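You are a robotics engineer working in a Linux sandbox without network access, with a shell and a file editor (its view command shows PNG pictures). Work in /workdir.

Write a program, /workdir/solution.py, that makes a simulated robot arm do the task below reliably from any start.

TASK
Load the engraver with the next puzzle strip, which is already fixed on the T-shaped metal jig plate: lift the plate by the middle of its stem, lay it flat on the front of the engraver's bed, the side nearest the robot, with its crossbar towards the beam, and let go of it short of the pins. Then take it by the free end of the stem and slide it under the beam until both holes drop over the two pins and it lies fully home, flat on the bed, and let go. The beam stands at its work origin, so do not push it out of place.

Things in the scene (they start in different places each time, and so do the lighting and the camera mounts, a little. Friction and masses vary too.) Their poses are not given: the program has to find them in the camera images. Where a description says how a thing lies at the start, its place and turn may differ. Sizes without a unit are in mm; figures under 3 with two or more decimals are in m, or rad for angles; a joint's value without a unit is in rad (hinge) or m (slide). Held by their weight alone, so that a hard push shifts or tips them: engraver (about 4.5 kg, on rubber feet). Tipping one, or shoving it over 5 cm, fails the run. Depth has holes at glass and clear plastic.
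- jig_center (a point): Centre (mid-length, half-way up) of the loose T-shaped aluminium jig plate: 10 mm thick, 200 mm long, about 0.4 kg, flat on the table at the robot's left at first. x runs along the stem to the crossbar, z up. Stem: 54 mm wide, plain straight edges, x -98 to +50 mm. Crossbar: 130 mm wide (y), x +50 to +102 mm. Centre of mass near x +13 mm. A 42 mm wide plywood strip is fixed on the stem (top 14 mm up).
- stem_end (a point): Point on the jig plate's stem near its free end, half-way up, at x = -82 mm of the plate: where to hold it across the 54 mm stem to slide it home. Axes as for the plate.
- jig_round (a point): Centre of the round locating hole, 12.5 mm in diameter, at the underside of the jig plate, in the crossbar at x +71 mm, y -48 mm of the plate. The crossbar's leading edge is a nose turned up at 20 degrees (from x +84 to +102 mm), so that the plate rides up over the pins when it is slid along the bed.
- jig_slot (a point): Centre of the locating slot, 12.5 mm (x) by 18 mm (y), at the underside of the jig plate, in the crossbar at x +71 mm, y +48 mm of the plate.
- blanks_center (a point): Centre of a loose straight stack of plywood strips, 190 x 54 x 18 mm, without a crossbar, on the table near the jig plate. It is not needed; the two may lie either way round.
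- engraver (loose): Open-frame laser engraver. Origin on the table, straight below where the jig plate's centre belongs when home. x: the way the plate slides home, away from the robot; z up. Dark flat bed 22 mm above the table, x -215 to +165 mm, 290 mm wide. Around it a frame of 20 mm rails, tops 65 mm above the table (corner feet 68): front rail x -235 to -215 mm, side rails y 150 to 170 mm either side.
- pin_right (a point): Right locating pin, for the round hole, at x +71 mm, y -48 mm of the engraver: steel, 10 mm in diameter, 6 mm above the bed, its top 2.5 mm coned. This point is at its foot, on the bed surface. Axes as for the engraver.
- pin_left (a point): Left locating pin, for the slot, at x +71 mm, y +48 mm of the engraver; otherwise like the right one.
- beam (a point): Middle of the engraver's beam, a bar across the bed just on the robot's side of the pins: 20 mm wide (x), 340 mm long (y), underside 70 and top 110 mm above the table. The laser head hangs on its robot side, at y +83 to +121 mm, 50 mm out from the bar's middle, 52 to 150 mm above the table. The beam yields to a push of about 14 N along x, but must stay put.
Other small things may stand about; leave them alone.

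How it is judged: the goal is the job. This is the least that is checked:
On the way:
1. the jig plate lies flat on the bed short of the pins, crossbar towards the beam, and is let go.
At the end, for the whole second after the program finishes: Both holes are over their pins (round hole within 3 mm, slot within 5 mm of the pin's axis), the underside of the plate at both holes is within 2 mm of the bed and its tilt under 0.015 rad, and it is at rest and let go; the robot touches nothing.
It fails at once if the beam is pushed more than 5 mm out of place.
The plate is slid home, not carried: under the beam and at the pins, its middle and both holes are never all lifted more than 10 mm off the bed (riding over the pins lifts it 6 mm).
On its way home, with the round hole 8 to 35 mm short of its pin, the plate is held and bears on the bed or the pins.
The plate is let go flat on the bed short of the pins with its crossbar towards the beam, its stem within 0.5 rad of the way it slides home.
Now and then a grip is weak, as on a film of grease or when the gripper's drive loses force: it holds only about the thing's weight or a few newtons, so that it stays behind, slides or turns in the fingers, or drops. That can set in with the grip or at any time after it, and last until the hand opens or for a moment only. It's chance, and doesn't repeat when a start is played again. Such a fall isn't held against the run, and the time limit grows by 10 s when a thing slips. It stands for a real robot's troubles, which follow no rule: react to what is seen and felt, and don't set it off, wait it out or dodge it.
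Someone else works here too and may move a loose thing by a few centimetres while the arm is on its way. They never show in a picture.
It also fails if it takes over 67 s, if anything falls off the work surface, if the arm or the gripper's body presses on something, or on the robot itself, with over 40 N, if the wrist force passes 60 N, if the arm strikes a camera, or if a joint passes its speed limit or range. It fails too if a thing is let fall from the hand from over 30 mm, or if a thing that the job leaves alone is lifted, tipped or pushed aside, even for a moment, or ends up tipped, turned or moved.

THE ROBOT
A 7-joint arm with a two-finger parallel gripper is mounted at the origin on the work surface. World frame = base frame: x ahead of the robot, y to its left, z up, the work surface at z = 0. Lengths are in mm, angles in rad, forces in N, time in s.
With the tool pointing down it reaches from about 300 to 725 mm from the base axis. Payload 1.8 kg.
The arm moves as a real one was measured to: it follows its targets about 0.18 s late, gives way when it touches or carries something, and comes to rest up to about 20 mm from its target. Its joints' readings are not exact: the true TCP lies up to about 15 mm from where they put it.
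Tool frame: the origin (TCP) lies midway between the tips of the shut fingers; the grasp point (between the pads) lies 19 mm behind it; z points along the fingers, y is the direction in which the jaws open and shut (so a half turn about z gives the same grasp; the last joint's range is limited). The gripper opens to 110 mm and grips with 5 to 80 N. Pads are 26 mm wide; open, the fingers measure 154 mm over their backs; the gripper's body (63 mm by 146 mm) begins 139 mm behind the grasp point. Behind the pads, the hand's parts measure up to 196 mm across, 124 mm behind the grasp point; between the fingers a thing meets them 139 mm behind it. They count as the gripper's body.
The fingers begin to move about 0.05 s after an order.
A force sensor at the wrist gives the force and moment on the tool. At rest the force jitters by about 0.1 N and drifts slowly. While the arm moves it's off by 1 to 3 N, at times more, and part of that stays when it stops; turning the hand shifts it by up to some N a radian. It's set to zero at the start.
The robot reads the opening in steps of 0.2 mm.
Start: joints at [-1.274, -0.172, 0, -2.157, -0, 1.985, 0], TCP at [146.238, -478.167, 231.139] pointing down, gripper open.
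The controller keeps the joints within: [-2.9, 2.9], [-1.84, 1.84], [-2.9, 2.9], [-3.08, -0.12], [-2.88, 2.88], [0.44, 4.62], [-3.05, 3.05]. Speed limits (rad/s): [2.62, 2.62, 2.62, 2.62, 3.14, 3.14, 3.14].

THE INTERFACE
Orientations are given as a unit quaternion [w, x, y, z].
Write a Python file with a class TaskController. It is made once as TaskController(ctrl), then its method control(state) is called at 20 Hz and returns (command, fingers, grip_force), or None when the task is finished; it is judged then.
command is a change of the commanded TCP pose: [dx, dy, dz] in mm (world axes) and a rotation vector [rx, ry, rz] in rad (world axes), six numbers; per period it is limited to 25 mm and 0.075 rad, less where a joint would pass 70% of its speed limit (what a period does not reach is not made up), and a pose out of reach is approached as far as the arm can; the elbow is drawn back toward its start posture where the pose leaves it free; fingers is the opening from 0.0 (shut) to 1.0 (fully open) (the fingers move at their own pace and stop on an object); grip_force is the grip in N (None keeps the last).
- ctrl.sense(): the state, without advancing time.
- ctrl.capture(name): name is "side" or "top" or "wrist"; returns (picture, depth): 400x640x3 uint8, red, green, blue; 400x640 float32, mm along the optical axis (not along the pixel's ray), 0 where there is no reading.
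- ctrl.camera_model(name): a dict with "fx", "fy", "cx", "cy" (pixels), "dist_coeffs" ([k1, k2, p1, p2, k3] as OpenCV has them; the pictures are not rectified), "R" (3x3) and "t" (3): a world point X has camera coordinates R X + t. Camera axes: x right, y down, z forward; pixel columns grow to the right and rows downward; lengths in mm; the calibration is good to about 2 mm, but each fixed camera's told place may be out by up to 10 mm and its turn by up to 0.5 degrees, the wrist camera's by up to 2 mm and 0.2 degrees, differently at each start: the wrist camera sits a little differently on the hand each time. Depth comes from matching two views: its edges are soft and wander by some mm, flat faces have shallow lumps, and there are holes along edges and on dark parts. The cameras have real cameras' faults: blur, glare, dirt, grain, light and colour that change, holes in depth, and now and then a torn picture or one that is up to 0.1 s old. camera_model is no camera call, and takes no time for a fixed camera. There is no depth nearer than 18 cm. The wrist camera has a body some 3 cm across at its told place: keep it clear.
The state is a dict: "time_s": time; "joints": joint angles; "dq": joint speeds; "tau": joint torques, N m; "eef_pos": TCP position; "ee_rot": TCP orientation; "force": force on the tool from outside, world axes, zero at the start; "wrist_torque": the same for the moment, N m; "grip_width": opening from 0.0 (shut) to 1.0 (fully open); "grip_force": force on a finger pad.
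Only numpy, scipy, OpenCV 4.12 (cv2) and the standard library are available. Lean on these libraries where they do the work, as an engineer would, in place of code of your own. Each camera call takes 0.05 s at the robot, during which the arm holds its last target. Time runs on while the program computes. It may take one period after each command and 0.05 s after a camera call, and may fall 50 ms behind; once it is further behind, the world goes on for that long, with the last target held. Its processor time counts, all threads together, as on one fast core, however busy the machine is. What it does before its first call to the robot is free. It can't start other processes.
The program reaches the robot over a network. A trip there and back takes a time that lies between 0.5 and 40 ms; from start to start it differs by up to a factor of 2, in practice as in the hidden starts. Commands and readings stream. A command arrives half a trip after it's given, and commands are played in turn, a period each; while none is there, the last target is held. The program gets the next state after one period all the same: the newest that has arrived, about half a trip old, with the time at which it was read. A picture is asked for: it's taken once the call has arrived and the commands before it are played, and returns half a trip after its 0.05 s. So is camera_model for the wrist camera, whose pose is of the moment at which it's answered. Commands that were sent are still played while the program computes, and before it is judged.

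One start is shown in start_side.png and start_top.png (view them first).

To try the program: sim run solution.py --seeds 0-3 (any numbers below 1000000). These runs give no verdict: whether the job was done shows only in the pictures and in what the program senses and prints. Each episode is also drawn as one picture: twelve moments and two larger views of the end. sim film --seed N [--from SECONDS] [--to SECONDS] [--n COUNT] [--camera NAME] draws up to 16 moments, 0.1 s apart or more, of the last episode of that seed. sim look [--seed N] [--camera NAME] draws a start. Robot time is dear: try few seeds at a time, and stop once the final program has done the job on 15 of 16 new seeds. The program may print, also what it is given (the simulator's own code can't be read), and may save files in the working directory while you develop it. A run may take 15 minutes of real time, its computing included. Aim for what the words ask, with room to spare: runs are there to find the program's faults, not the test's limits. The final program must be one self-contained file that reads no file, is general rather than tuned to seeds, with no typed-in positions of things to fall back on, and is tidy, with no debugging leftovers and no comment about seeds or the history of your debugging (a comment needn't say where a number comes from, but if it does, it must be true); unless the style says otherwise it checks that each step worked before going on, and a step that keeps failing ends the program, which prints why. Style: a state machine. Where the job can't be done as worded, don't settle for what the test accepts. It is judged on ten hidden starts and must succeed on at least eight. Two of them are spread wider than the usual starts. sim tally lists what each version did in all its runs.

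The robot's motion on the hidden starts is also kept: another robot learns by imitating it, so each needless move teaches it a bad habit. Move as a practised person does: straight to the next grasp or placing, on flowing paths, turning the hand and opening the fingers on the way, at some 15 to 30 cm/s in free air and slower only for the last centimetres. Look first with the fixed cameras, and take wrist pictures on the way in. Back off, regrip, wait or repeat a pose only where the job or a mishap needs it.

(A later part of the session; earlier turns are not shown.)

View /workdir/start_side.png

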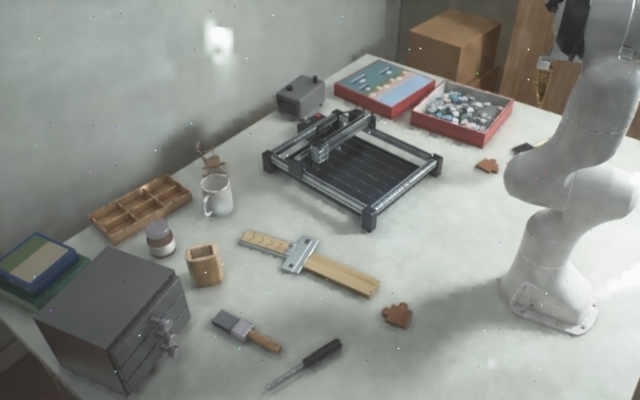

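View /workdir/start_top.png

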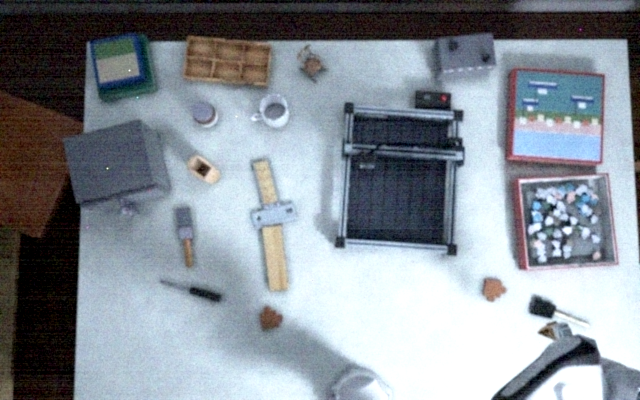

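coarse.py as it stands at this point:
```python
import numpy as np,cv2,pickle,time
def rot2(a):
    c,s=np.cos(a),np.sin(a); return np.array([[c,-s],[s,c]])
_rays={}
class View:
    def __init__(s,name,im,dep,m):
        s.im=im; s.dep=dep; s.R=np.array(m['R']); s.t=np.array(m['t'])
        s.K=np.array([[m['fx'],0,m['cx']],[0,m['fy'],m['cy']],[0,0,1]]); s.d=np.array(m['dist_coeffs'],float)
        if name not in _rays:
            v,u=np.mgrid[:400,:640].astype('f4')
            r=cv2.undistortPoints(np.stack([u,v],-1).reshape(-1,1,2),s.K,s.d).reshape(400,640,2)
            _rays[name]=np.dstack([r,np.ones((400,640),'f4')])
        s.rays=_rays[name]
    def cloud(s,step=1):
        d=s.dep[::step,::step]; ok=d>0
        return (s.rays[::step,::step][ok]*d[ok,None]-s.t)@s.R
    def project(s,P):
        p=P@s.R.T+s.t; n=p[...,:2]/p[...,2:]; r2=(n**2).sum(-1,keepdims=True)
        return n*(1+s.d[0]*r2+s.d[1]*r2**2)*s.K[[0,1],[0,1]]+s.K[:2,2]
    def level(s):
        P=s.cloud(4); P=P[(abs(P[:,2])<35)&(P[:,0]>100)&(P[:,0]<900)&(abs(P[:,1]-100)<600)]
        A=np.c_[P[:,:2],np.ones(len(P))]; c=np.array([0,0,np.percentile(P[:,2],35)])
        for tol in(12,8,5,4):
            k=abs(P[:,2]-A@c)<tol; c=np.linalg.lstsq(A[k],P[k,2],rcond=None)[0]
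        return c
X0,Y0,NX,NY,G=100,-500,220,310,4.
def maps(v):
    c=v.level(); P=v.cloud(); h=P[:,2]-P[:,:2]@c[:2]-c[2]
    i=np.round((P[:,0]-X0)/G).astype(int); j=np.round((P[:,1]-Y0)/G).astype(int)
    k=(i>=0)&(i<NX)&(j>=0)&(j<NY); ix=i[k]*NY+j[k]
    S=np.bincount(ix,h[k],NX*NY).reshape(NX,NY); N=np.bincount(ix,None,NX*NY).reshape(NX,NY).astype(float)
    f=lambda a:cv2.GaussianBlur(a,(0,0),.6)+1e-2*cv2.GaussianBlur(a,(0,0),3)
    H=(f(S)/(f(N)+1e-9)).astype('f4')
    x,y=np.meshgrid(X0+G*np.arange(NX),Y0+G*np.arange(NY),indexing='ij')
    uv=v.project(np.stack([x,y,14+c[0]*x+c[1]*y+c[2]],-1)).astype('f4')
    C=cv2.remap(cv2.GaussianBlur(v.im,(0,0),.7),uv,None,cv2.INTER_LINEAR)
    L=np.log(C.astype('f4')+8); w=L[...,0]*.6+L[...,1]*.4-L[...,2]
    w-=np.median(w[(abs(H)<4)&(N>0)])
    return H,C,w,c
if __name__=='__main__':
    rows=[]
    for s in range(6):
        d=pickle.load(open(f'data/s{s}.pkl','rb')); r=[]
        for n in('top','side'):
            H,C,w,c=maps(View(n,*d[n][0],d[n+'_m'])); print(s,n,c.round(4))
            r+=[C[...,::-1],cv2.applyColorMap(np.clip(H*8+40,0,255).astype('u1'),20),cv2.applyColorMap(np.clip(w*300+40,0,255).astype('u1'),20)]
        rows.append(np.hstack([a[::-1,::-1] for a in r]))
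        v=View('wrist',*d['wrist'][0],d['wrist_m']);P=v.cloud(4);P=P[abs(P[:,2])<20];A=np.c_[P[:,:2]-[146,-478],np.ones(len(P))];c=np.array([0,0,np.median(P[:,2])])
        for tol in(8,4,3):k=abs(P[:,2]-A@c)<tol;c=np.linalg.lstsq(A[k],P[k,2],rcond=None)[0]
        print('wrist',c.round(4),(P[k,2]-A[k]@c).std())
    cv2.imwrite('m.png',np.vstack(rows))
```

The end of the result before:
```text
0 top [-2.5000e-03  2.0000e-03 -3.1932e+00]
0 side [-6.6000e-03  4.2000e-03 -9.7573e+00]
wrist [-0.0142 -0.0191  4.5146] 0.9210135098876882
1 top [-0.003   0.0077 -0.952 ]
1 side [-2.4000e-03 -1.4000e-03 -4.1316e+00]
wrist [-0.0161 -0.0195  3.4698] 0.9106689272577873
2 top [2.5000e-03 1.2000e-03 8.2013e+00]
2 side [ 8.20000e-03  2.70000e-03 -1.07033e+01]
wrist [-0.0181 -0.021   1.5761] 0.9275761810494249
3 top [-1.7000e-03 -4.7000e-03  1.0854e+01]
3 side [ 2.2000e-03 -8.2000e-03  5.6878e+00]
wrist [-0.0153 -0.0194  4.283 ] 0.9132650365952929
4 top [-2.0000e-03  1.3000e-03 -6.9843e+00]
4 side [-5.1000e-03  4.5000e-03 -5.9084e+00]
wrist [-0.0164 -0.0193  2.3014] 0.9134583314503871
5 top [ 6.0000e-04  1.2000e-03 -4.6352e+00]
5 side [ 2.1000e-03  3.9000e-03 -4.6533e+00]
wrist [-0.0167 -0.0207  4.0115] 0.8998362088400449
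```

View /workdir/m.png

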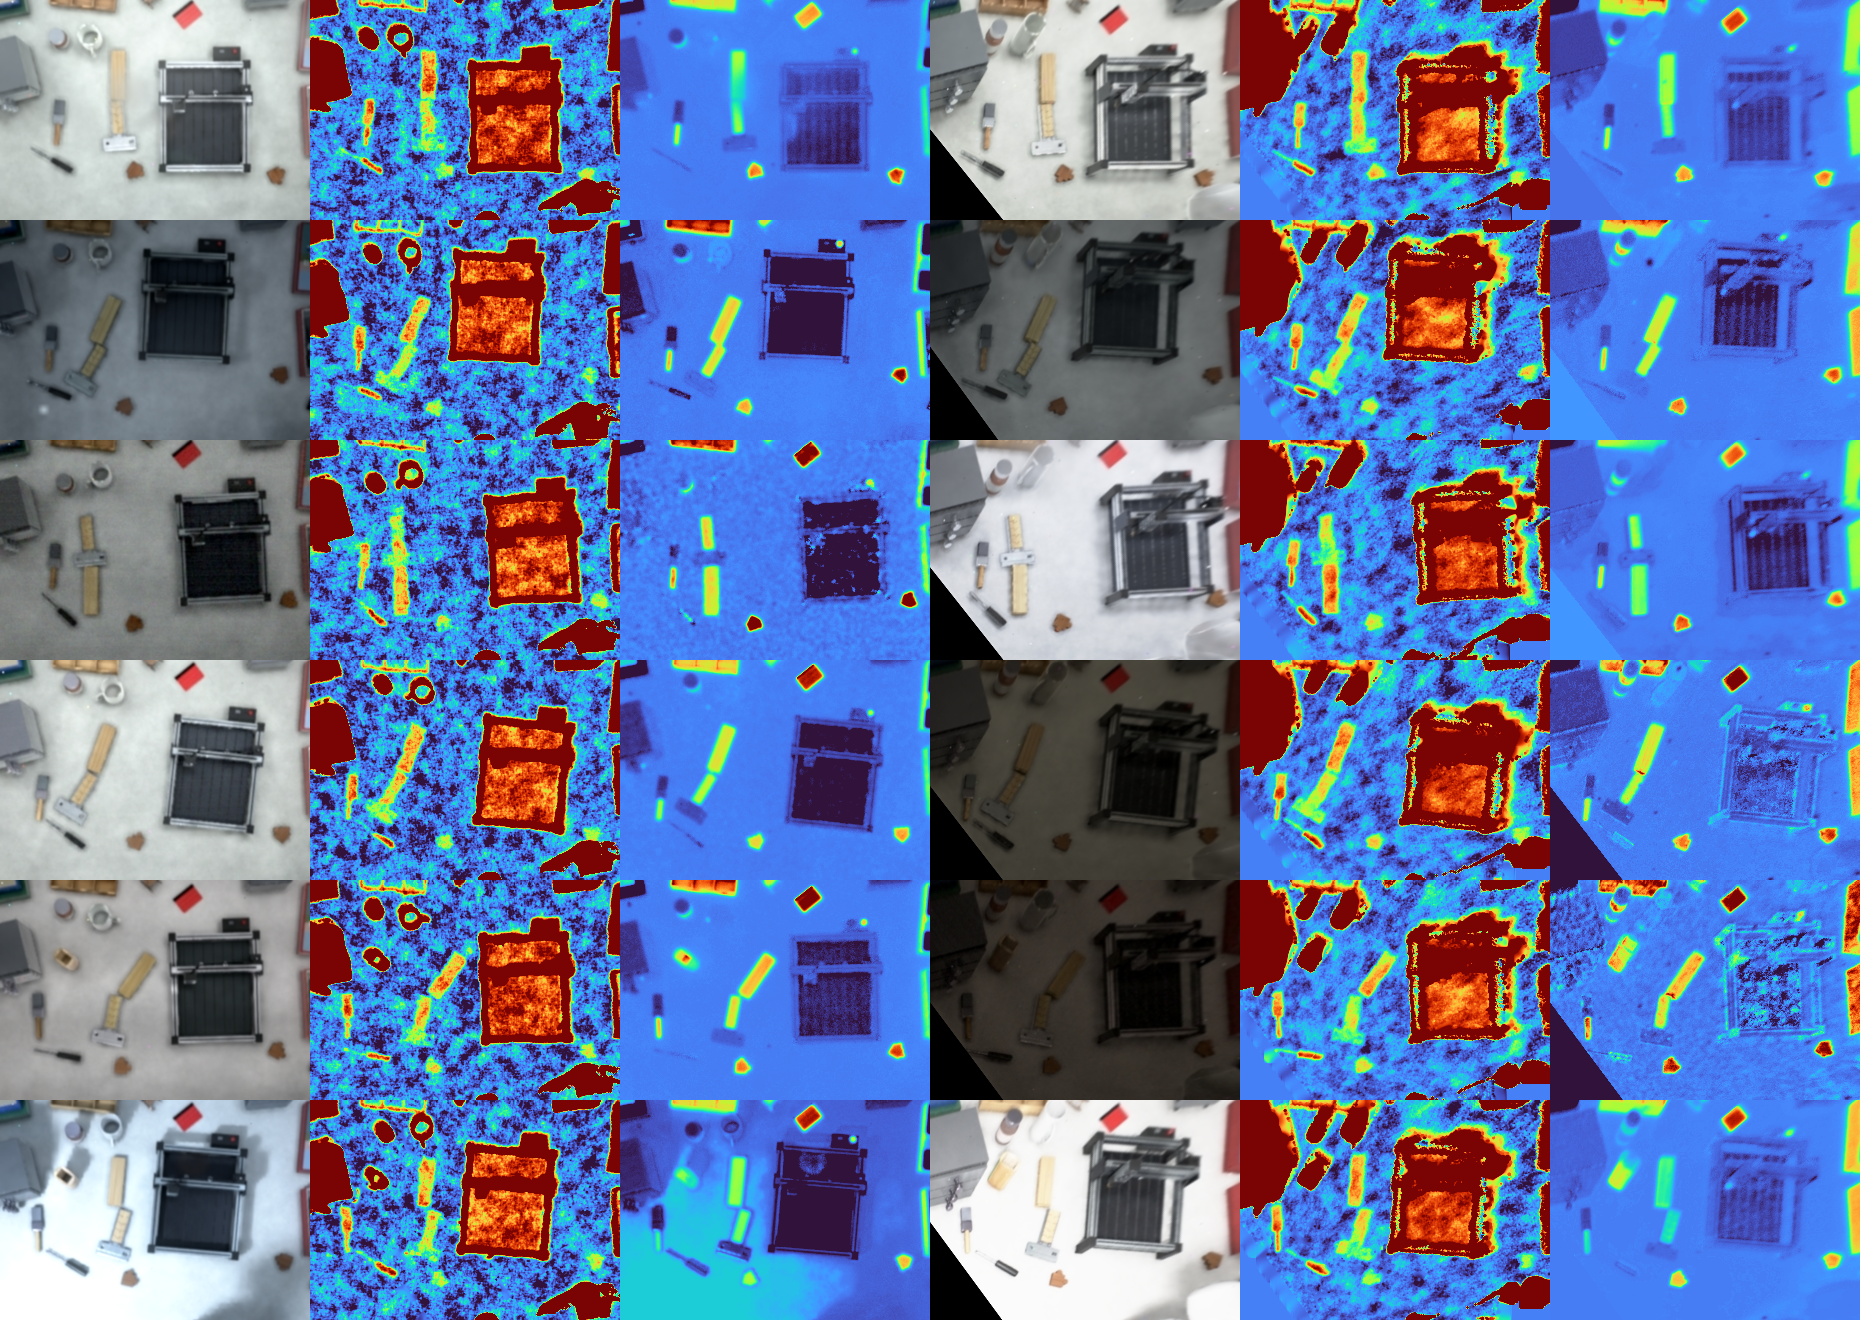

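```bash
cd /workdir; python3 - <<'E'
s=open('coarse.py').read().split("if __name__")[0]
s+='''
def paint(boxes,yaw,half,g=G):
    n=int(half/g); a=np.arange(-n*2-.5,n*2+1)*g/2
    x,y=np.meshgrid(a,a,indexing='ij'); p=np.stack([x,y],-1)@rot2(yaw); T=np.zeros(x.shape,'f4')
    for x0,x1,y0,y1,val in boxes: T[(p[...,0]>x0)&(p[...,0]<x1)&(p[...,1]>y0)&(p[...,1]<y1)]=val
    return cv2.GaussianBlur(cv2.resize(T,None,fx=.5,fy=.5,interpolation=cv2.INTER_AREA),(0,0),.7)
ENG=[(-235,185,-170,170,65),(-215,165,-150,150,22),(30,50,-170,170,110)]
PH=[(-98,50,-27,27,13),(50,102,-65,65,11)]; PW=[(-92,42,-21,21,1)]
PM=[(-112,50,-50,50,1),(30,115,-85,85,1)]
def ncc(I,T,M):
    n=M.sum();T=(T-(T*M).sum()/n)*M;T/=np.linalg.norm(T)
    f=lambda a,k:cv2.filter2D(a,-1,k,borderType=cv2.BORDER_CONSTANT)
    return f(I,T),np.maximum(f(I*I,M)-f(I,M)**2/n,0),n
def find_eng(H):
    best=(-1,)
    for a in np.arange(-.7,.7,.02):
        num,var,n=ncc(np.clip(H,0,110),paint(ENG,a,320),paint([(-255,205,-190,190,1)],a,320));S=num/np.sqrt(var+n*25)
        i,j=np.unravel_index(S.argmax(),S.shape);best=max(best,(S[i,j],X0+G*i,Y0+G*j,a))
    return best
def find_plate(H,w):
    out=[]
    for a in np.arange(0,6.28,.07):
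        M=paint(PM,a,150)
        num,var,n=ncc(np.clip(H,-5,30),paint(PH,a,150),M);S=num/np.sqrt(var+n*2)
        num,var,n=ncc(w,paint(PW,a,150),M);S=(S+num/np.sqrt(var+n*.03**2))/2
        i,j=np.unravel_index(S.argmax(),S.shape);out.append((S[i,j],X0+G*i,Y0+G*j,a))
    out.sort(reverse=True);b=out[0]
    return b,[o for o in out if np.hypot(o[1]-b[1],o[2]-b[2])>40 or np.cos(o[3]-b[3])<.8][0]
'''
open('coarse.py','w').write(s)
E
python3 - <<'E'
from coarse import *
for s in range(6):
    d=pickle.load(open(f'data/s{s}.pkl','rb'))
    for n in('top','side'):
        H,C,w,c=maps(View(n,*d[n][0],d[n+'_m']));t=time.process_time()
        print(s,n,np.round(find_eng(H),2).tolist(),np.round(find_plate(H,w),2).tolist(),time.process_time()-t)
E
```

```text
0 top [0.7, 536.0, -76.0, 0.02] [[0.79, 476.0, 268.0, 3.22], [0.74, 684.0, 264.0, 3.08]] 4.845524685
0 side [0.4, 524.0, -68.0, 0.02] [[0.79, 468.0, 264.0, 3.22], [0.72, 560.0, -480.0, 0.0]] 4.9595134970000005
1 top [0.7, 652.0, -4.0, -0.04] [[0.8, 392.0, 376.0, 2.59], [0.73, 580.0, 316.0, 5.88]] 3.453849174
1 side [0.39, 648.0, -20.0, -0.06] [[0.84, 396.0, 356.0, 2.59], [0.72, 604.0, 284.0, 5.88]] 4.65740684
2 top [0.69, 568.0, -148.0, 0.06] [[0.85, 584.0, 388.0, 3.22], [0.79, 628.0, 392.0, 0.14]] 4.8031712760000005
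2 side [0.44, 568.0, -136.0, 0.06] [[0.84, 588.0, 392.0, 3.22], [0.74, 432.0, 380.0, 0.07]] 4.049581978999999
3 top [0.69, 548.0, -116.0, -0.1] [[0.86, 436.0, 420.0, 2.59], [0.74, 624.0, 332.0, 5.95]] 2.7273883030000015
3 side [0.37, 544.0, -100.0, -0.1] [[0.82, 440.0, 424.0, 2.59], [0.72, 636.0, 336.0, 5.95]] 2.8006381350000034
4 top [0.7, 572.0, -120.0, 0.04] [[0.83, 420.0, 292.0, 2.94], [0.75, 596.0, 188.0, 2.52]] 2.9888232130000034
4 side [0.46, 576.0, -108.0, 0.04] [[0.76, 424.0, 292.0, 2.94], [0.71, 604.0, 188.0, 2.52]] 3.225164182999997
5 top [0.7, 596.0, -52.0, -0.08] [[0.76, 444.0, 260.0, 2.87], [0.74, 652.0, 272.0, 6.16]] 4.109984851999997
5 side [0.37, 592.0, -40.0, -0.06] [[0.8, 448.0, 260.0, 2.87], [0.71, 576.0, -480.0, 0.0]] 3.315859730999996
```

```bash
cd /workdir; cat > probe1.py <<'E'
import numpy as np, pickle
from scipy.spatial.transform import Rotation as Ro
TAB={106:(0,(536,-76,.02),(472,266,3.22)),134:(1,(652,-8,-.04),(394,366,2.59)),94:(2,(568,-146,.06),(586,390,3.22))}
def RR(yaw): return Ro.from_euler('z',yaw)*Ro.from_euler('x',np.pi)
class TaskController:
    def __init__(s, ctrl):
        s.c=ctrl; s.g=s.run(); s.log=[]; s.pics=[]
    def control(s, st):
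        s.st=st
        if not s.log: s.ref=np.r_[st['eef_pos'],-1.274]
        s.log.append((st,s.ref.copy()))
        r=next(s.g,None)
        if r is None: pickle.dump((s.log,s.pics),open(f'data/p1_{s.seed}.pkl','wb'))
        return r
    def pic(s,tag):
        a=s.c.sense();im,d=s.c.capture('wrist');b=s.c.sense();m=s.c.camera_model('wrist');c=s.c.sense()
        s.pics.append((tag,im,d,m,a,b,c))
    def go(s,goal,T,wait=0,stop=None,pics=0):
        a=s.ref.copy();n=int(T*20)
        for i in range(1,n+1+wait):
            u=min(i/n,1);u=u*u*(3-2*u);r=a+(np.array(goal)-a)*u;d=r-s.ref;s.ref=r
            yield [*d[:3],0,0,d[3]],1.,40
            if pics and i%pics==0:s.pic('mv')
            if stop and stop():return
    def run(s):
        s.seed,e,p=TAB[int(s.c.camera_model('top')['t'][0])]
        yield from s.go([470,-100,230,.6],2.6)
        yield from s.go([p[0],p[1],150,p[2]],3,15);s.pic('p150')
        if s.seed==0:
            yield from s.go([p[0],p[1],150,3.8],1.5,25);s.pic('lim')
        yield from s.go([p[0],p[1],60,p[2]],1,15);s.pic('p60')
        yield from s.go([p[0],p[1],30,p[2]],.6,15);s.pic('p30')
        yield from s.go([p[0],p[1],190,p[2]],1)
        E=lambda x,z,y=0:[e[0]+x*np.cos(e[2]),e[1]+x*np.sin(e[2])+y,z,e[2]]
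        yield from s.go(E(-100,190),3.6,15);s.pic('e190')
        yield from s.go(E(30,190),1,15,pics=7);s.pic('eover')
        yield from s.go(E(-100,190),1)
        yield from s.go(E(-100,100),1,15);s.pic('e100')
        yield from s.go(E(-160,50),1,15);s.pic('e50b')
        yield from s.go(E(-90,50),2,15);s.pic('e50')
        f=s.st['force'][2]
        yield from s.go(E(-90,-10),5,stop=lambda:s.st['force'][2]-f>12)
        yield from s.go(s.ref,.6);s.pic('touch')
        yield from s.go(E(-90,100),2,10)
E
sim run probe1.py --seeds 0-2
cat > lg.py <<'E'
import pickle,numpy as np,sys,cv2
from scipy.spatial.transform import Rotation as Ro
np.set_printoptions(suppress=True,linewidth=200,precision=2)
log,pics=pickle.load(open('data/p1_0.pkl','rb'))
for st,r in log[::5]:
    R=Ro.from_quat(st['ee_rot'],scalar_first=True)*(Ro.from_euler('z',r[3])*Ro.from_euler('x',np.pi)).inv()
    print('%.2f'%st['time_s'],r.round(1),(st['eef_pos']-r[:3]).round(1),(R.as_rotvec()*1000).round(),st['force'].round(1),st['joints'][[0,2,4,6]])
for p in pics:print(p[0],[x['time_s'] for x in p[4:]])
cols=[]
for s in range(3):
    log,pics=pickle.load(open(f'data/p1_{s}.pkl','rb'))
    cols.append(np.vstack([p[1][...,::-1] for p in pics if p[0] in('p150','p30','eover','e100','e50b')]))
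cv2.imwrite('m.png',np.hstack(cols))
E
python3 lg.py
```

View /workdir/m.png

```text
seed 0: ran (34.96 s)
  peaks (forces smoothed over 0.04 s; joint_speed as a share of its limit): {'wrist_N': 14.16, 'joint_speed': 0.69}
seed 1: ran (32.55 s)
  peaks (forces smoothed over 0.04 s; joint_speed as a share of its limit): {'wrist_N': 13.53, 'joint_speed': 0.3}
seed 2: ran (32.57 s)
  peaks (forces smoothed over 0.04 s; joint_speed as a share of its limit): {'wrist_N': 14.6, 'joint_speed': 0.31}; upsets: ['jig was moved 19 mm at 7.1 s']
seed 0 drawn, picture: /workdir/pics/film_9_0.png
seed 1 drawn, picture: /workdir/pics/film_9_1.png
seed 2 drawn, picture: /workdir/pics/film_9_2.png
3 run
0.00 [ 145.9 -476.9  230.1   -1.3] [0. 0. 0.] [ 2.  1. -0.] [0. 0. 0.] [-1.27  0.   -0.    0.  ]
0.24 [ 154.3 -467.2  230.1   -1.2] [-8.2 -9.6 -0.1] [  2.   1. -48.] [-0.5 -0.1  0.1] [-1.27  0.   -0.    0.  ]
0.49 [ 177.2 -440.5  230.1   -1.1] [-20.2 -28.1  -3.5] [   8.    5. -127.] [-0.4 -0.3  0.2] [-1.25  0.01  0.   -0.03]
0.74 [ 211.2 -400.9  230.1   -0.9] [-26.8 -40.8  -4.6] [   9.   13. -177.] [-2.  -1.  -0.2] [-1.21  0.03  0.   -0.1 ]
0.99 [ 252.8 -352.5  230.1   -0.7] [-30.4 -47.6  -2.9] [   3.   14. -211.] [-0.6  0.2 -0.5] [-1.13  0.07  0.01 -0.2 ]
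1.24 [ 298.6 -299.3  230.1   -0.4] [-31.5 -49.8  -2.5] [  -2.   11. -230.] [-1.3  0.7 -0.2] [-1.03  0.11  0.03 -0.32]
1.49 [ 345.  -245.3  230.    -0.1] [-31.1 -48.4  -2.7] [  -5.    8. -233.] [-0.   0.7  0.2] [-0.91  0.15  0.05 -0.44]
1.74 [ 388.7 -194.5  230.     0.1] [-31.4 -42.8  -3.3] [  -7.    8. -221.] [-0.1  0.3  0. ] [-0.79  0.19  0.07 -0.55]
1.99 [ 426.2 -151.   230.     0.3] [-36.6 -32.9  -3.3] [ -14.    9. -193.] [-0.5  0.6  0.1] [-0.68  0.23  0.08 -0.66]
2.24 [ 454.  -118.7  230.     0.5] [-32.6 -23.4  -1.2] [ -16.    5. -149.] [-0.3 -0.6  0.4] [-0.59  0.25  0.08 -0.74]
2.49 [ 468.6 -101.6  230.     0.6] [-21.1 -10.2  -2.5] [ -5.   4. -89.] [-1.2 -0.1 -0.5] [-0.53  0.26  0.08 -0.81]
2.74 [470.  -97.3 229.4   0.6] [-9.   0.7 -3.1] [  4.   5. -50.] [-0.2  0.2 -0.7] [-0.49  0.26  0.08 -0.84]
2.99 [470.1 -82.2 226.1   0.7] [-6.8 -8.4 -0.2] [   9.    5. -111.] [-1.  -1.7 -0.1] [-0.47  0.25  0.08 -0.87]
3.24 [470.2 -55.9 220.4   0.9] [ -4.  -17.4   5.2] [  12.    7. -175.] [-0.3 -1.4  0.4] [-0.42  0.24  0.08 -0.96]
3.49 [470.4 -20.9 212.7   1.2] [ -2.4 -23.1   7.8] [  13.   10. -225.] [-0.3 -0.3 -0.5] [-0.35  0.23  0.08 -1.1 ]
3.74 [470.7  20.1 203.7   1.5] [ -3.  -27.5   8.3] [  11.   12. -260.] [-0.7 -1.7 -0.2] [-0.27  0.23  0.08 -1.28]
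3.99 [470.9  64.7 194.    1.8] [ -4.3 -30.3   9.3] [  11.   13. -281.] [-0.6 -0.1  0.6] [-0.18  0.23  0.08 -1.49]
4.24 [471.1 110.4 184.    2.1] [ -5.5 -31.8   9.5] [  12.   14. -288.] [ 0.2 -1.7  0.8] [-0.08  0.23  0.07 -1.71]
4.49 [471.4 154.5 174.4   2.4] [ -8.3 -32.8   7. ] [  10.   14. -281.] [ 0.2 -0.1 -0.6] [ 0.01  0.23  0.07 -1.94]
4.74 [471.6 194.5 165.6   2.7] [-12.  -32.1   4.2] [   6.   13. -257.] [ 0.3 -1.7  0.4] [ 0.09  0.24  0.06 -2.16]
4.99 [471.8 227.9 158.3   2.9] [-12.4 -28.3   3.5] [   4.   13. -219.] [ 1.4 -0.8  0.2] [ 0.16  0.24  0.04 -2.35]
5.24 [471.9 252.2 153.    3.1] [-12.1 -22.    1.6] [   3.   14. -166.] [ 0.7 -1.7  0.3] [ 0.21  0.25  0.03 -2.51]
5.49 [472.  264.8 150.3   3.2] [-11.8 -12.8  -0.9] [  2.  15. -98.] [ 0.3 -0.9  0.5] [ 0.25  0.25  0.02 -2.63]
5.74 [472.  266.  150.    3.2] [-11.7  -3.   -3.1] [  2.  16. -34.] [ 0.7 -0.6  0.3] [ 0.27  0.24  0.01 -2.68]
5.99 [472.  266.  150.    3.2] [-10.6  -2.7  -3. ] [  2.  16. -24.] [ 0.7 -0.5 -0.1] [ 0.29  0.22  0.01 -2.69]
6.24 [472.  266.  150.    3.2] [-10.2  -3.2  -3. ] [  2.  16. -23.] [ 0.3 -0.4 -0.2] [ 0.31  0.21  0.01 -2.69]
6.57 [472.  266.  150.    3.2] [-10.3  -3.   -3. ] [  2.  16. -38.] [ 0.3 -0.8 -0.2] [ 0.33  0.19  0.01 -2.69]
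6.82 [472.  266.  150.    3.3] [-10.3  -3.1  -3. ] [  1.  16. -91.] [ 0.5 -0.8 -0.2] [ 0.34  0.17  0.01 -2.72]
7.07 [472.  266.  150.    3.5] [-10.1  -3.3  -3. ] [   1.   16. -127.] [ 0.3 -0.7  0.3] [ 0.35  0.16  0.01 -2.82]
7.32 [472.  266.  150.    3.6] [-10.1  -3.4  -3. ] [   1.   16. -138.] [ 0.7 -0.4  0. ] [ 0.35  0.16  0.01 -2.95]
7.57 [472.  266.  150.    3.7] [-10.3  -3.9  -4.4] [  -8.   13. -174.] [ 0.6 -0.2 -0.1] [ 0.12  0.4  -0.01 -3.03]
7.82 [472.  266.  150.    3.8] [-9.9 -8.1 -9.4] [ -25.   11. -211.] [ 0.6 -0.1 -0.2] [-0.32  0.84 -0.05 -3.03]
8.07 [472.  266.  150.    3.8] [ -8.8  -9.9 -11.6] [ -33.    9. -181.] [ 0.3 -0.3 -0. ] [-0.62  1.15 -0.1  -3.03]
8.32 [472.  266.  150.    3.8] [ -8.2  -6.8 -10. ] [ -28.    7. -174.] [ 0.4 -0.5  0.2] [-0.66  1.2  -0.1  -3.04]
8.57 [472.  266.  150.    3.8] [-8.4 -5.9 -9.7] [ -28.    7. -172.] [ 0.5 -0.4  0. ] [-0.66  1.2  -0.1  -3.04]
8.82 [472.  266.  150.    3.8] [-8.2 -6.1 -9.6] [ -28.    7. -172.] [ 0.3 -0.4 -0.2] [-0.66  1.2  -0.1  -3.04]
9.07 [472.  266.  150.    3.8] [-8.2 -6.1 -9.7] [ -28.    7. -172.] [ 0.5 -0.6 -0.1] [-0.66  1.2  -0.1  -3.04]
9.39 [472.  266.  144.5   3.8] [-8.2 -6.1 -4.2] [ -28.    7. -137.] [ 0.2 -0.4  0.1] [-0.66  1.2  -0.1  -3.04]
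9.64 [472.  266.  118.3   3.6] [-6.  -8.9 18.8] [-34.   6.  -8.] [ 1.4 -1.3  1.2] [-0.66  1.2  -0.13 -2.98]
9.89 [472.  266.   85.4   3.4] [-2.2 -9.1 28. ] [-27.   5.  29.] [-0.4 -0.6  0. ] [-0.57  1.1  -0.2  -2.76]
10.14 [472.  266.   62.5   3.2] [-5.2 -5.6 14.8] [-12.  20. -20.] [ 0.7  0.  -1.4] [-0.43  0.95 -0.24 -2.54]
10.39 [472.  266.   60.    3.2] [-7.1 -3.6 -4.9] [  -7.   31. -115.] [ 0.5 -0.4 -1. ] [-0.32  0.84 -0.24 -2.42]
10.64 [472.  266.   60.    3.2] [ -5.4  -4.9 -10.9] [ -14.   27. -126.] [ 0.6 -1.5  0.1] [-0.25  0.76 -0.24 -2.41]
10.89 [472.  266.   60.    3.2] [ -5.9  -4.  -14.5] [ -15.   29. -138.] [ 0.5 -0.9  0.2] [-0.18  0.7  -0.22 -2.41]
11.22 [472.  266.   55.3   3.2] [-5.5 -3.8 -9.2] [ -19.   26. -152.] [-0.  -0.5 -0.3] [-0.11  0.63 -0.2  -2.41]
11.47 [472.  266.   37.8   3.2] [-3.  -4.9  5.7] [ -23.   18. -155.] [ 0.4 -0.9 -0.2] [-0.06  0.58 -0.2  -2.41]
11.72 [472.  266.   30.    3.2] [-3.1 -5.3  1.8] [ -22.   15. -155.] [ 0.3 -1.3  0.2] [-0.    0.52 -0.2  -2.41]
11.97 [472.  266.   30.    3.2] [-3.6 -6.1 -7.4] [ -24.   18. -157.] [ 0.5 -0.8 -0.4] [ 0.05  0.47 -0.19 -2.41]
12.22 [472.  266.   30.    3.2] [-4.  -5.2 -9.4] [ -24.   19. -161.] [ 0.3 -0.7  0.1] [ 0.09  0.43 -0.18 -2.42]
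12.54 [472.  266.   31.2   3.2] [ -4.4  -4.9 -12.7] [ -24.   21. -161.] [ 0.5 -0.7  0. ] [ 0.13  0.38 -0.16 -2.43]
12.79 [472.  266.   64.6   3.2] [ -3.9  -3.7 -44.1] [ -18.   20. -161.] [-0.1 -0.5 -1.1] [ 0.16  0.36 -0.14 -2.45]
13.04 [472.  266.  122.    3.2] [ -0.3  -2.2 -67.9] [ -12.   15. -163.] [ 1.  -1.3 -0.3] [ 0.18  0.34 -0.09 -2.48]
13.29 [472.  266.  173.4   3.2] [  1.8  -3.1 -54.9] [ -17.    7. -164.] [ 0.9 -0.7 -0.5] [ 0.2   0.32 -0.04 -2.51]
13.54 [472.  265.8 190.    3.2] [  1.3  -3.8 -20.6] [ -18.   -3. -162.] [ 0.1 -0.   1.1] [ 0.23  0.29 -0.02 -2.53]
13.79 [471.3 259.2 190.    3.2] [ 2.1  1.9 -9.8] [ -17.   -4. -105.] [-0.2 -1.   0.1] [ 0.25  0.26 -0.02 -2.53]
14.04 [469.7 244.4 190.    3. ] [  6.1   9.2 -10.3] [-12.   4. -18.] [ 0.2 -0.2  0.2] [ 0.26  0.23 -0.01 -2.5 ]
14.29 [467.5 222.6 190.    2.8] [  9.9  15.9 -12.9] [-12.  13.  37.] [ 0.7 -0.1  0.3] [ 0.26  0.2  -0.   -2.39]
14.54 [464.6 195.3 190.    2.6] [  9.8  20.4 -12.6] [-12.  18.  81.] [ 0.5 -1.  -0.1] [ 0.26  0.16  0.   -2.22]
14.79 [461.3 163.8 190.    2.3] [  8.2  24.1 -11.3] [-11.  22. 114.] [ 0.1 -0.9  0.7] [ 0.25  0.13  0.01 -2.01]
15.04 [457.7 129.6 190.    2. ] [  7.1  24.5 -10.7] [ -8.  27. 135.] [-1.  -1.2 -0. ] [ 0.22  0.1   0.01 -1.78]
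15.29 [454.   94.  190.    1.6] [  5.7  24.2 -10.2] [ -5.  30. 145.] [-0.5 -0.2 -0.5] [ 0.18  0.07  0.01 -1.52]
15.54 [450.3  58.4 190.    1.3] [ 4.6 23.6 -9.7] [ -2.  28. 145.] [-0.9 -1.6 -0. ] [ 0.12  0.05  0.01 -1.27]
15.79 [446.7  24.2 190.    1. ] [ 3.9 22.6 -9.6] [  2.  24. 134.] [ 0.6 -0.6 -0.1] [ 0.06  0.04  0.01 -1.01]
16.04 [443.4  -7.3 190.    0.7] [ 3.1 20.8 -9.5] [  6.  20. 113.] [ 0.1 -1.5  0.4] [-0.    0.03  0.01 -0.77]
16.29 [440.6 -34.6 190.    0.4] [ 2.4 18.3 -9.3] [ 8. 16. 81.] [-0.1 -1.7  0.2] [-0.06  0.02  0.01 -0.56]
16.54 [438.3 -56.4 190.    0.2] [ 1.7 14.7 -9.3] [10. 12. 39.] [-1.3 -0.2 -0.1] [-0.12  0.02  0.01 -0.37]
16.79 [436.7 -71.2 190.    0.1] [ 1.1 10.  -9.3] [ 11.  10. -14.] [-0.6 -0.4 -0. ] [-0.16  0.01  0.01 -0.22]
17.04 [436.  -77.8 190.    0. ] [ 0.3  4.1 -9.2] [ 11.   9. -77.] [-0.7 -0.9  0.7] [-0.18  0.01  0.01 -0.13]
17.29 [436. -78. 190.   0.] [-0.2  0.2 -9.2] [  11.    8. -121.] [-0.7 -0.5  0.1] [-0.19  0.01  0.01 -0.09]
17.54 [436. -78. 190.   0.] [-0.2  0.2 -9.2] [  11.    8. -127.] [-0.6 -0.3  0.2] [-0.19  0.01  0.01 -0.09]
17.79 [436. -78. 190.   0.] [-0.2  0.1 -9.2] [  11.    8. -127.] [-0.7 -0.2 -0.2] [-0.19  0.01  0.01 -0.08]
18.12 [449.5 -77.7 190.    0. ] [-13.4  -0.2  -9.1] [  11.    7. -128.] [-0.6  0.  -0.2] [-0.19  0.01  0.01 -0.08]
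18.44 [491.3 -76.9 190.    0. ] [-38.8  -3.1  -5.7] [   9.  -12. -132.] [-1.3  0.3  0.6] [-0.19  0.01  0.01 -0.08]
18.69 [537.9 -76.  190.    0. ] [-52.2  -3.5  -4.4] [   8.  -17. -132.] [-1.3  0.1 -0.1] [-0.18  0.01  0.01 -0.06]
19.02 [565.1 -75.4 190.    0. ] [-26.3  -2.4  -9.2] [  10.  -24. -132.] [-0.5 -0.7 -0.6] [-0.17  0.02  0.01 -0.05]
19.34 [566.  -75.4 190.    0. ] [ -3.1  -2.4 -11.4] [  12.  -25. -132.] [-0.4 -0.2 -0.5] [-0.17  0.02  0.01 -0.04]
19.67 [566.  -75.4 190.    0. ] [ -2.6  -2.4 -10.5] [  12.  -24. -132.] [-0.8  0.1  0.1] [-0.17  0.02  0.01 -0.04]
19.92 [566.  -75.4 190.    0. ] [ -2.6  -2.2 -10.5] [  12.  -24. -131.] [-0.6 -0.1  0.1] [-0.17  0.02  0.01 -0.04]
20.32 [552.5 -75.7 190.    0. ] [ 10.8  -1.6 -10.6] [  12.  -23. -131.] [-0.5 -0.1  0.3] [-0.17  0.02  0.01 -0.04]
20.57 [510.7 -76.5 190.    0. ] [ 43.9  -0.5 -12.5] [  12.  -14. -133.] [ 0.7 -0.  -0. ] [-0.17  0.02  0.01 -0.04]
20.82 [464.1 -77.4 190.    0. ] [ 49.3  -0.1 -12.1] [  12.    3. -145.] [-0.7 -0.4 -0.6] [-0.17  0.01  0.01 -0.04]
21.07 [437. -78. 190.   0.] [28.6  1.7 -8.1] [  14.    6. -159.] [-0.7 -0.6  0.3] [-0.17 -0.    0.01 -0.04]
21.32 [436.  -78.  180.6   0. ] [2.6 3.6 2.1] [  15.    4. -165.] [-1.6  0.3  0.1] [-0.17 -0.01  0.01 -0.04]
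21.57 [436.  -78.  151.7   0. ] [-0.8  4.1 19.9] [  15.   -3. -166.] [-0.3  0.7  0.4] [-0.17 -0.01  0.01 -0.04]
21.82 [436.  -78.  119.4   0. ] [-2.4  4.  23.2] [  13.   -9. -167.] [0.3 0.3 0.3] [-0.17 -0.01  0.01 -0.04]
22.07 [436.  -78.  100.7   0. ] [-3.2  3.7  9. ] [  12.   -5. -167.] [-0.2 -0.1  0.3] [-0.17 -0.01  0.01 -0.04]
22.32 [436. -78. 100.   0.] [-3.9  3.6 -6.5] [  12.    1. -167.] [-0.3  0.3 -0.1] [-0.17 -0.01  0.01 -0.04]
22.57 [436. -78. 100.   0.] [-3.6  3.5 -6.9] [  12.    1. -167.] [-0.4 -0.1  0.2] [-0.17 -0.01  0.01 -0.04]
22.82 [436. -78. 100.   0.] [-3.5  3.5 -6.9] [  12.    1. -167.] [-0.4  0.2 -0. ] [-0.17 -0.01  0.01 -0.04]
23.14 [429.8 -78.1  94.8   0. ] [ 2.7  3.6 -1.7] [  12.    1. -167.] [-0.5  0.2  0.2] [-0.17 -0.01  0.01 -0.04]
23.39 [410.5 -78.5  78.7   0. ] [16.7  3.9  7.1] [  12.    1. -166.] [-0.2  0.2  0.7] [-0.17 -0.01  0.01 -0.04]
23.64 [389.  -78.9  60.8   0. ] [19.4  3.3  3.7] [  13.    8. -167.] [-0.8  0.4 -0.5] [-0.18 -0.01  0.01 -0.05]
23.89 [376.5 -79.2  50.4   0. ] [10.5  3.3 -4.4] [  14.   12. -167.] [-0.8 -0.  -0.1] [-0.18 -0.02  0.01 -0.07]
24.14 [376.  -79.2  50.    0. ] [ -0.3   3.8 -11.3] [  14.   12. -167.] [-0.9  0.   0. ] [-0.19 -0.02  0.01 -0.07]
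24.39 [376.  -79.2  50.    0. ] [ -0.1   3.8 -10.2] [  14.    8. -167.] [-0.6 -0.   0.2] [-0.19 -0.02  0.01 -0.07]
24.64 [376.  -79.2  50.    0. ] [ -0.    3.7 -10. ] [  14.    8. -167.] [-0.6 -0.   0.1] [-0.19 -0.02  0.01 -0.07]
24.98 [378.  -79.2  50.    0. ] [ -2.    3.5 -10. ] [  14.    8. -167.] [-0.5 -0.1  0.2] [-0.19 -0.02  0.01 -0.07]
25.23 [385.1 -79.   50.    0. ] [-8.3  3.2 -9.8] [  13.    5. -167.] [-0.4 -0.2  0.1] [-0.19 -0.02  0.01 -0.07]
25.48 [395.8 -78.8  50.    0. ] [-16.3   2.4  -8.7] [  13.   -1. -167.] [-0.6  0.2 -0.4] [-0.19 -0.02  0.01 -0.07]
25.73 [408.4 -78.6  50.    0. ] [-19.4   0.6  -4.3] [  11.  -13. -165.] [-1.5 -0.   0.5] [-0.19 -0.02  0.01 -0.07]
25.98 [421.4 -78.3  50.    0. ] [-19.7  -0.6  -3.6] [   9.  -16. -160.] [-1.3  0.1  0.3] [-0.19 -0.01  0.01 -0.07]
26.23 [433.1 -78.1  50.    0. ] [-18.1  -1.8  -4.6] [   8.  -17. -155.] [-0.9 -0.2  0.2] [-0.19 -0.01  0.01 -0.07]
26.48 [441.8 -77.9  50.    0. ] [-14.7  -2.8  -5.2] [   7.  -19. -151.] [-0.6 -0.3  0.1] [-0.19 -0.    0.01 -0.07]
26.73 [445.9 -77.8  50.    0. ] [-10.   -3.3  -5.8] [   6.  -21. -149.] [-0.7 -0.2  0.1] [-0.19 -0.    0.01 -0.07]
26.98 [446.  -77.8  50.    0. ] [-6.3 -3.5 -6.4] [   6.  -21. -147.] [-0.7 -0.1  0.1] [-0.19 -0.    0.01 -0.07]
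27.23 [446.  -77.8  50.    0. ] [-6.1 -3.5 -6.6] [   6.  -21. -147.] [-0.8  0.1  0. ] [-0.19 -0.    0.01 -0.07]
27.48 [446.  -77.8  50.    0. ] [-6.1 -3.4 -6.6] [   6.  -21. -147.] [-0.8  0.1  0. ] [-0.19 -0.    0.01 -0.07]
27.81 [446.  -77.8  49.7   0. ] [-6.  -3.3 -6.3] [   6.  -21. -147.] [-0.4  0.1  0.1] [-0.19 -0.    0.01 -0.07]
28.06 [446.  -77.8  48.6   0. ] [-6.1 -3.3 -5.3] [   6.  -20. -147.] [-0.4 -0.1  0.2] [-0.19 -0.    0.01 -0.07]
28.31 [446.  -77.8  46.8   0. ] [-6.7 -3.1 -4.4] [   6.  -18. -147.] [-0.7 -0.   0.1] [-0.19 -0.    0.01 -0.07]
28.56 [446.  -77.8  44.3   0. ] [-7.8 -2.9 -3.7] [   7.  -14. -146.] [-0.7 -0.3  0. ] [-0.18 -0.    0.01 -0.07]
28.81 [446.  -77.8  41.3   0. ] [-9.3 -2.6 -2.9] [   7.   -9. -146.] [-0.5 -0.   0.4] [-0.18 -0.    0.01 -0.07]
29.06 [446.  -77.8  37.8   0. ] [-10.4  -2.3  -2.1] [   8.   -5. -146.] [-0.6  0.2  0.5] [-0.18 -0.    0.01 -0.07]
29.31 [446.  -77.8  33.9   0. ] [-10.   -2.4  -1.6] [   8.   -5. -146.] [-0.9 -0.1  0.5] [-0.18 -0.    0.01 -0.07]
29.56 [446.  -77.8  29.7   0. ] [-9.7 -2.5 -1.3] [   8.   -4. -146.] [-0.7  0.2 -0.1] [-0.18 -0.    0.01 -0.07]
29.81 [446.  -77.8  25.4   0. ] [-9.3 -2.6  1.2] [   8.   -5. -146.] [-2.2  0.7  4.9] [-0.18 -0.    0.01 -0.07]
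30.06 [446.  -77.8  20.9   0. ] [-9.2 -2.6  5.4] [   8.   -5. -146.] [-2.8  0.7  7. ] [-0.18 -0.    0.01 -0.07]
30.31 [446.  -77.8  16.4   0. ] [-9.1 -2.6  9.6] [   7.   -5. -146.] [-4.  1. 10.] [-0.18 -0.    0.01 -0.07]
30.56 [446.  -77.8  13.7   0. ] [-9.  -2.6 12. ] [   7.   -5. -146.] [-5.4  1.2 13.2] [-0.18 -0.    0.01 -0.07]
30.81 [446.  -77.8  13.7   0. ] [-9.  -2.6 12. ] [   7.   -5. -146.] [-5.4  1.4 13.6] [-0.18 -0.    0.01 -0.07]
31.06 [446.  -77.8  13.7   0. ] [-9.  -2.6 12. ] [   7.   -5. -146.] [-5.3  1.4 13.5] [-0.18 -0.    0.01 -0.07]
31.39 [446.  -77.8  17.4   0. ] [-9.  -2.6  8.3] [   7.   -5. -146.] [-5.3  1.4 13.6] [-0.18 -0.    0.01 -0.07]
31.64 [446.  -77.8  27.2   0. ] [-8.9 -2.7 -1.5] [   7.   -5. -146.] [-5.6  1.5 13.2] [-0.18 -0.    0.01 -0.07]
31.89 [446.  -77.8  41.    0. ] [ -8.3  -2.8 -14.5] [   7.   -7. -146.] [-3.7  0.8  5.5] [-0.18 -0.    0.01 -0.07]
32.14 [446.  -77.8  56.9   0. ] [ -3.2  -3.5 -26.4] [   6.  -15. -146.] [-0.9  0.1  0.2] [-0.18 -0.    0.01 -0.07]
32.39 [446.  -77.8  72.7   0. ] [ -0.8  -3.7 -28.4] [   7.  -14. -145.] [-0.4  0.1  0.2] [-0.18 -0.    0.01 -0.07]
32.64 [446.  -77.8  86.5   0. ] [ -0.3  -3.5 -24.9] [   7.  -16. -145.] [-0.5 -0.3  0.6] [-0.18 -0.    0.01 -0.07]
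32.89 [446.  -77.8  96.3   0. ] [ -0.4  -3.3 -21.2] [   8.  -17. -145.] [-0.2 -0.4  0.1] [-0.18 -0.    0.01 -0.07]
33.14 [446.  -77.8 100.    0. ] [ -0.3  -3.2 -16.3] [   8.  -18. -144.] [-0.   0.2 -0.1] [-0.18 -0.    0.01 -0.07]
33.39 [446.  -77.8 100.    0. ] [ -0.3  -3.2 -13.7] [   8.  -18. -144.] [-0.5  0.2  0.3] [-0.18 -0.    0.01 -0.07]
33.64 [446.  -77.8 100.    0. ] [ -0.4  -3.2 -13.7] [   8.  -18. -144.] [-0.4  0.   0. ] [-0.18 -0.    0.01 -0.07]
p150 [6.3417, 6.4083, 6.4167]
lim [9.1667, 9.2333, 9.2417]
p60 [10.9917, 11.0583, 11.0667]
p30 [12.4167, 12.4833, 12.4917]
e190 [17.8417, 17.9083, 17.9167]
mv [18.2667, 18.3333, 18.3417]
mv [18.6917, 18.7583, 18.7667]
mv [19.1167, 19.1833, 19.1917]
mv [19.5417, 19.6083, 19.6167]
mv [19.9667, 20.0333, 20.0417]
eover [20.0417, 20.1083, 20.1167]
e100 [22.8667, 22.9333, 22.9417]
e50b [24.6917, 24.7583, 24.775]
e50 [27.525, 27.5917, 27.6083]
touch [31.0583, 31.125, 31.1417]
```

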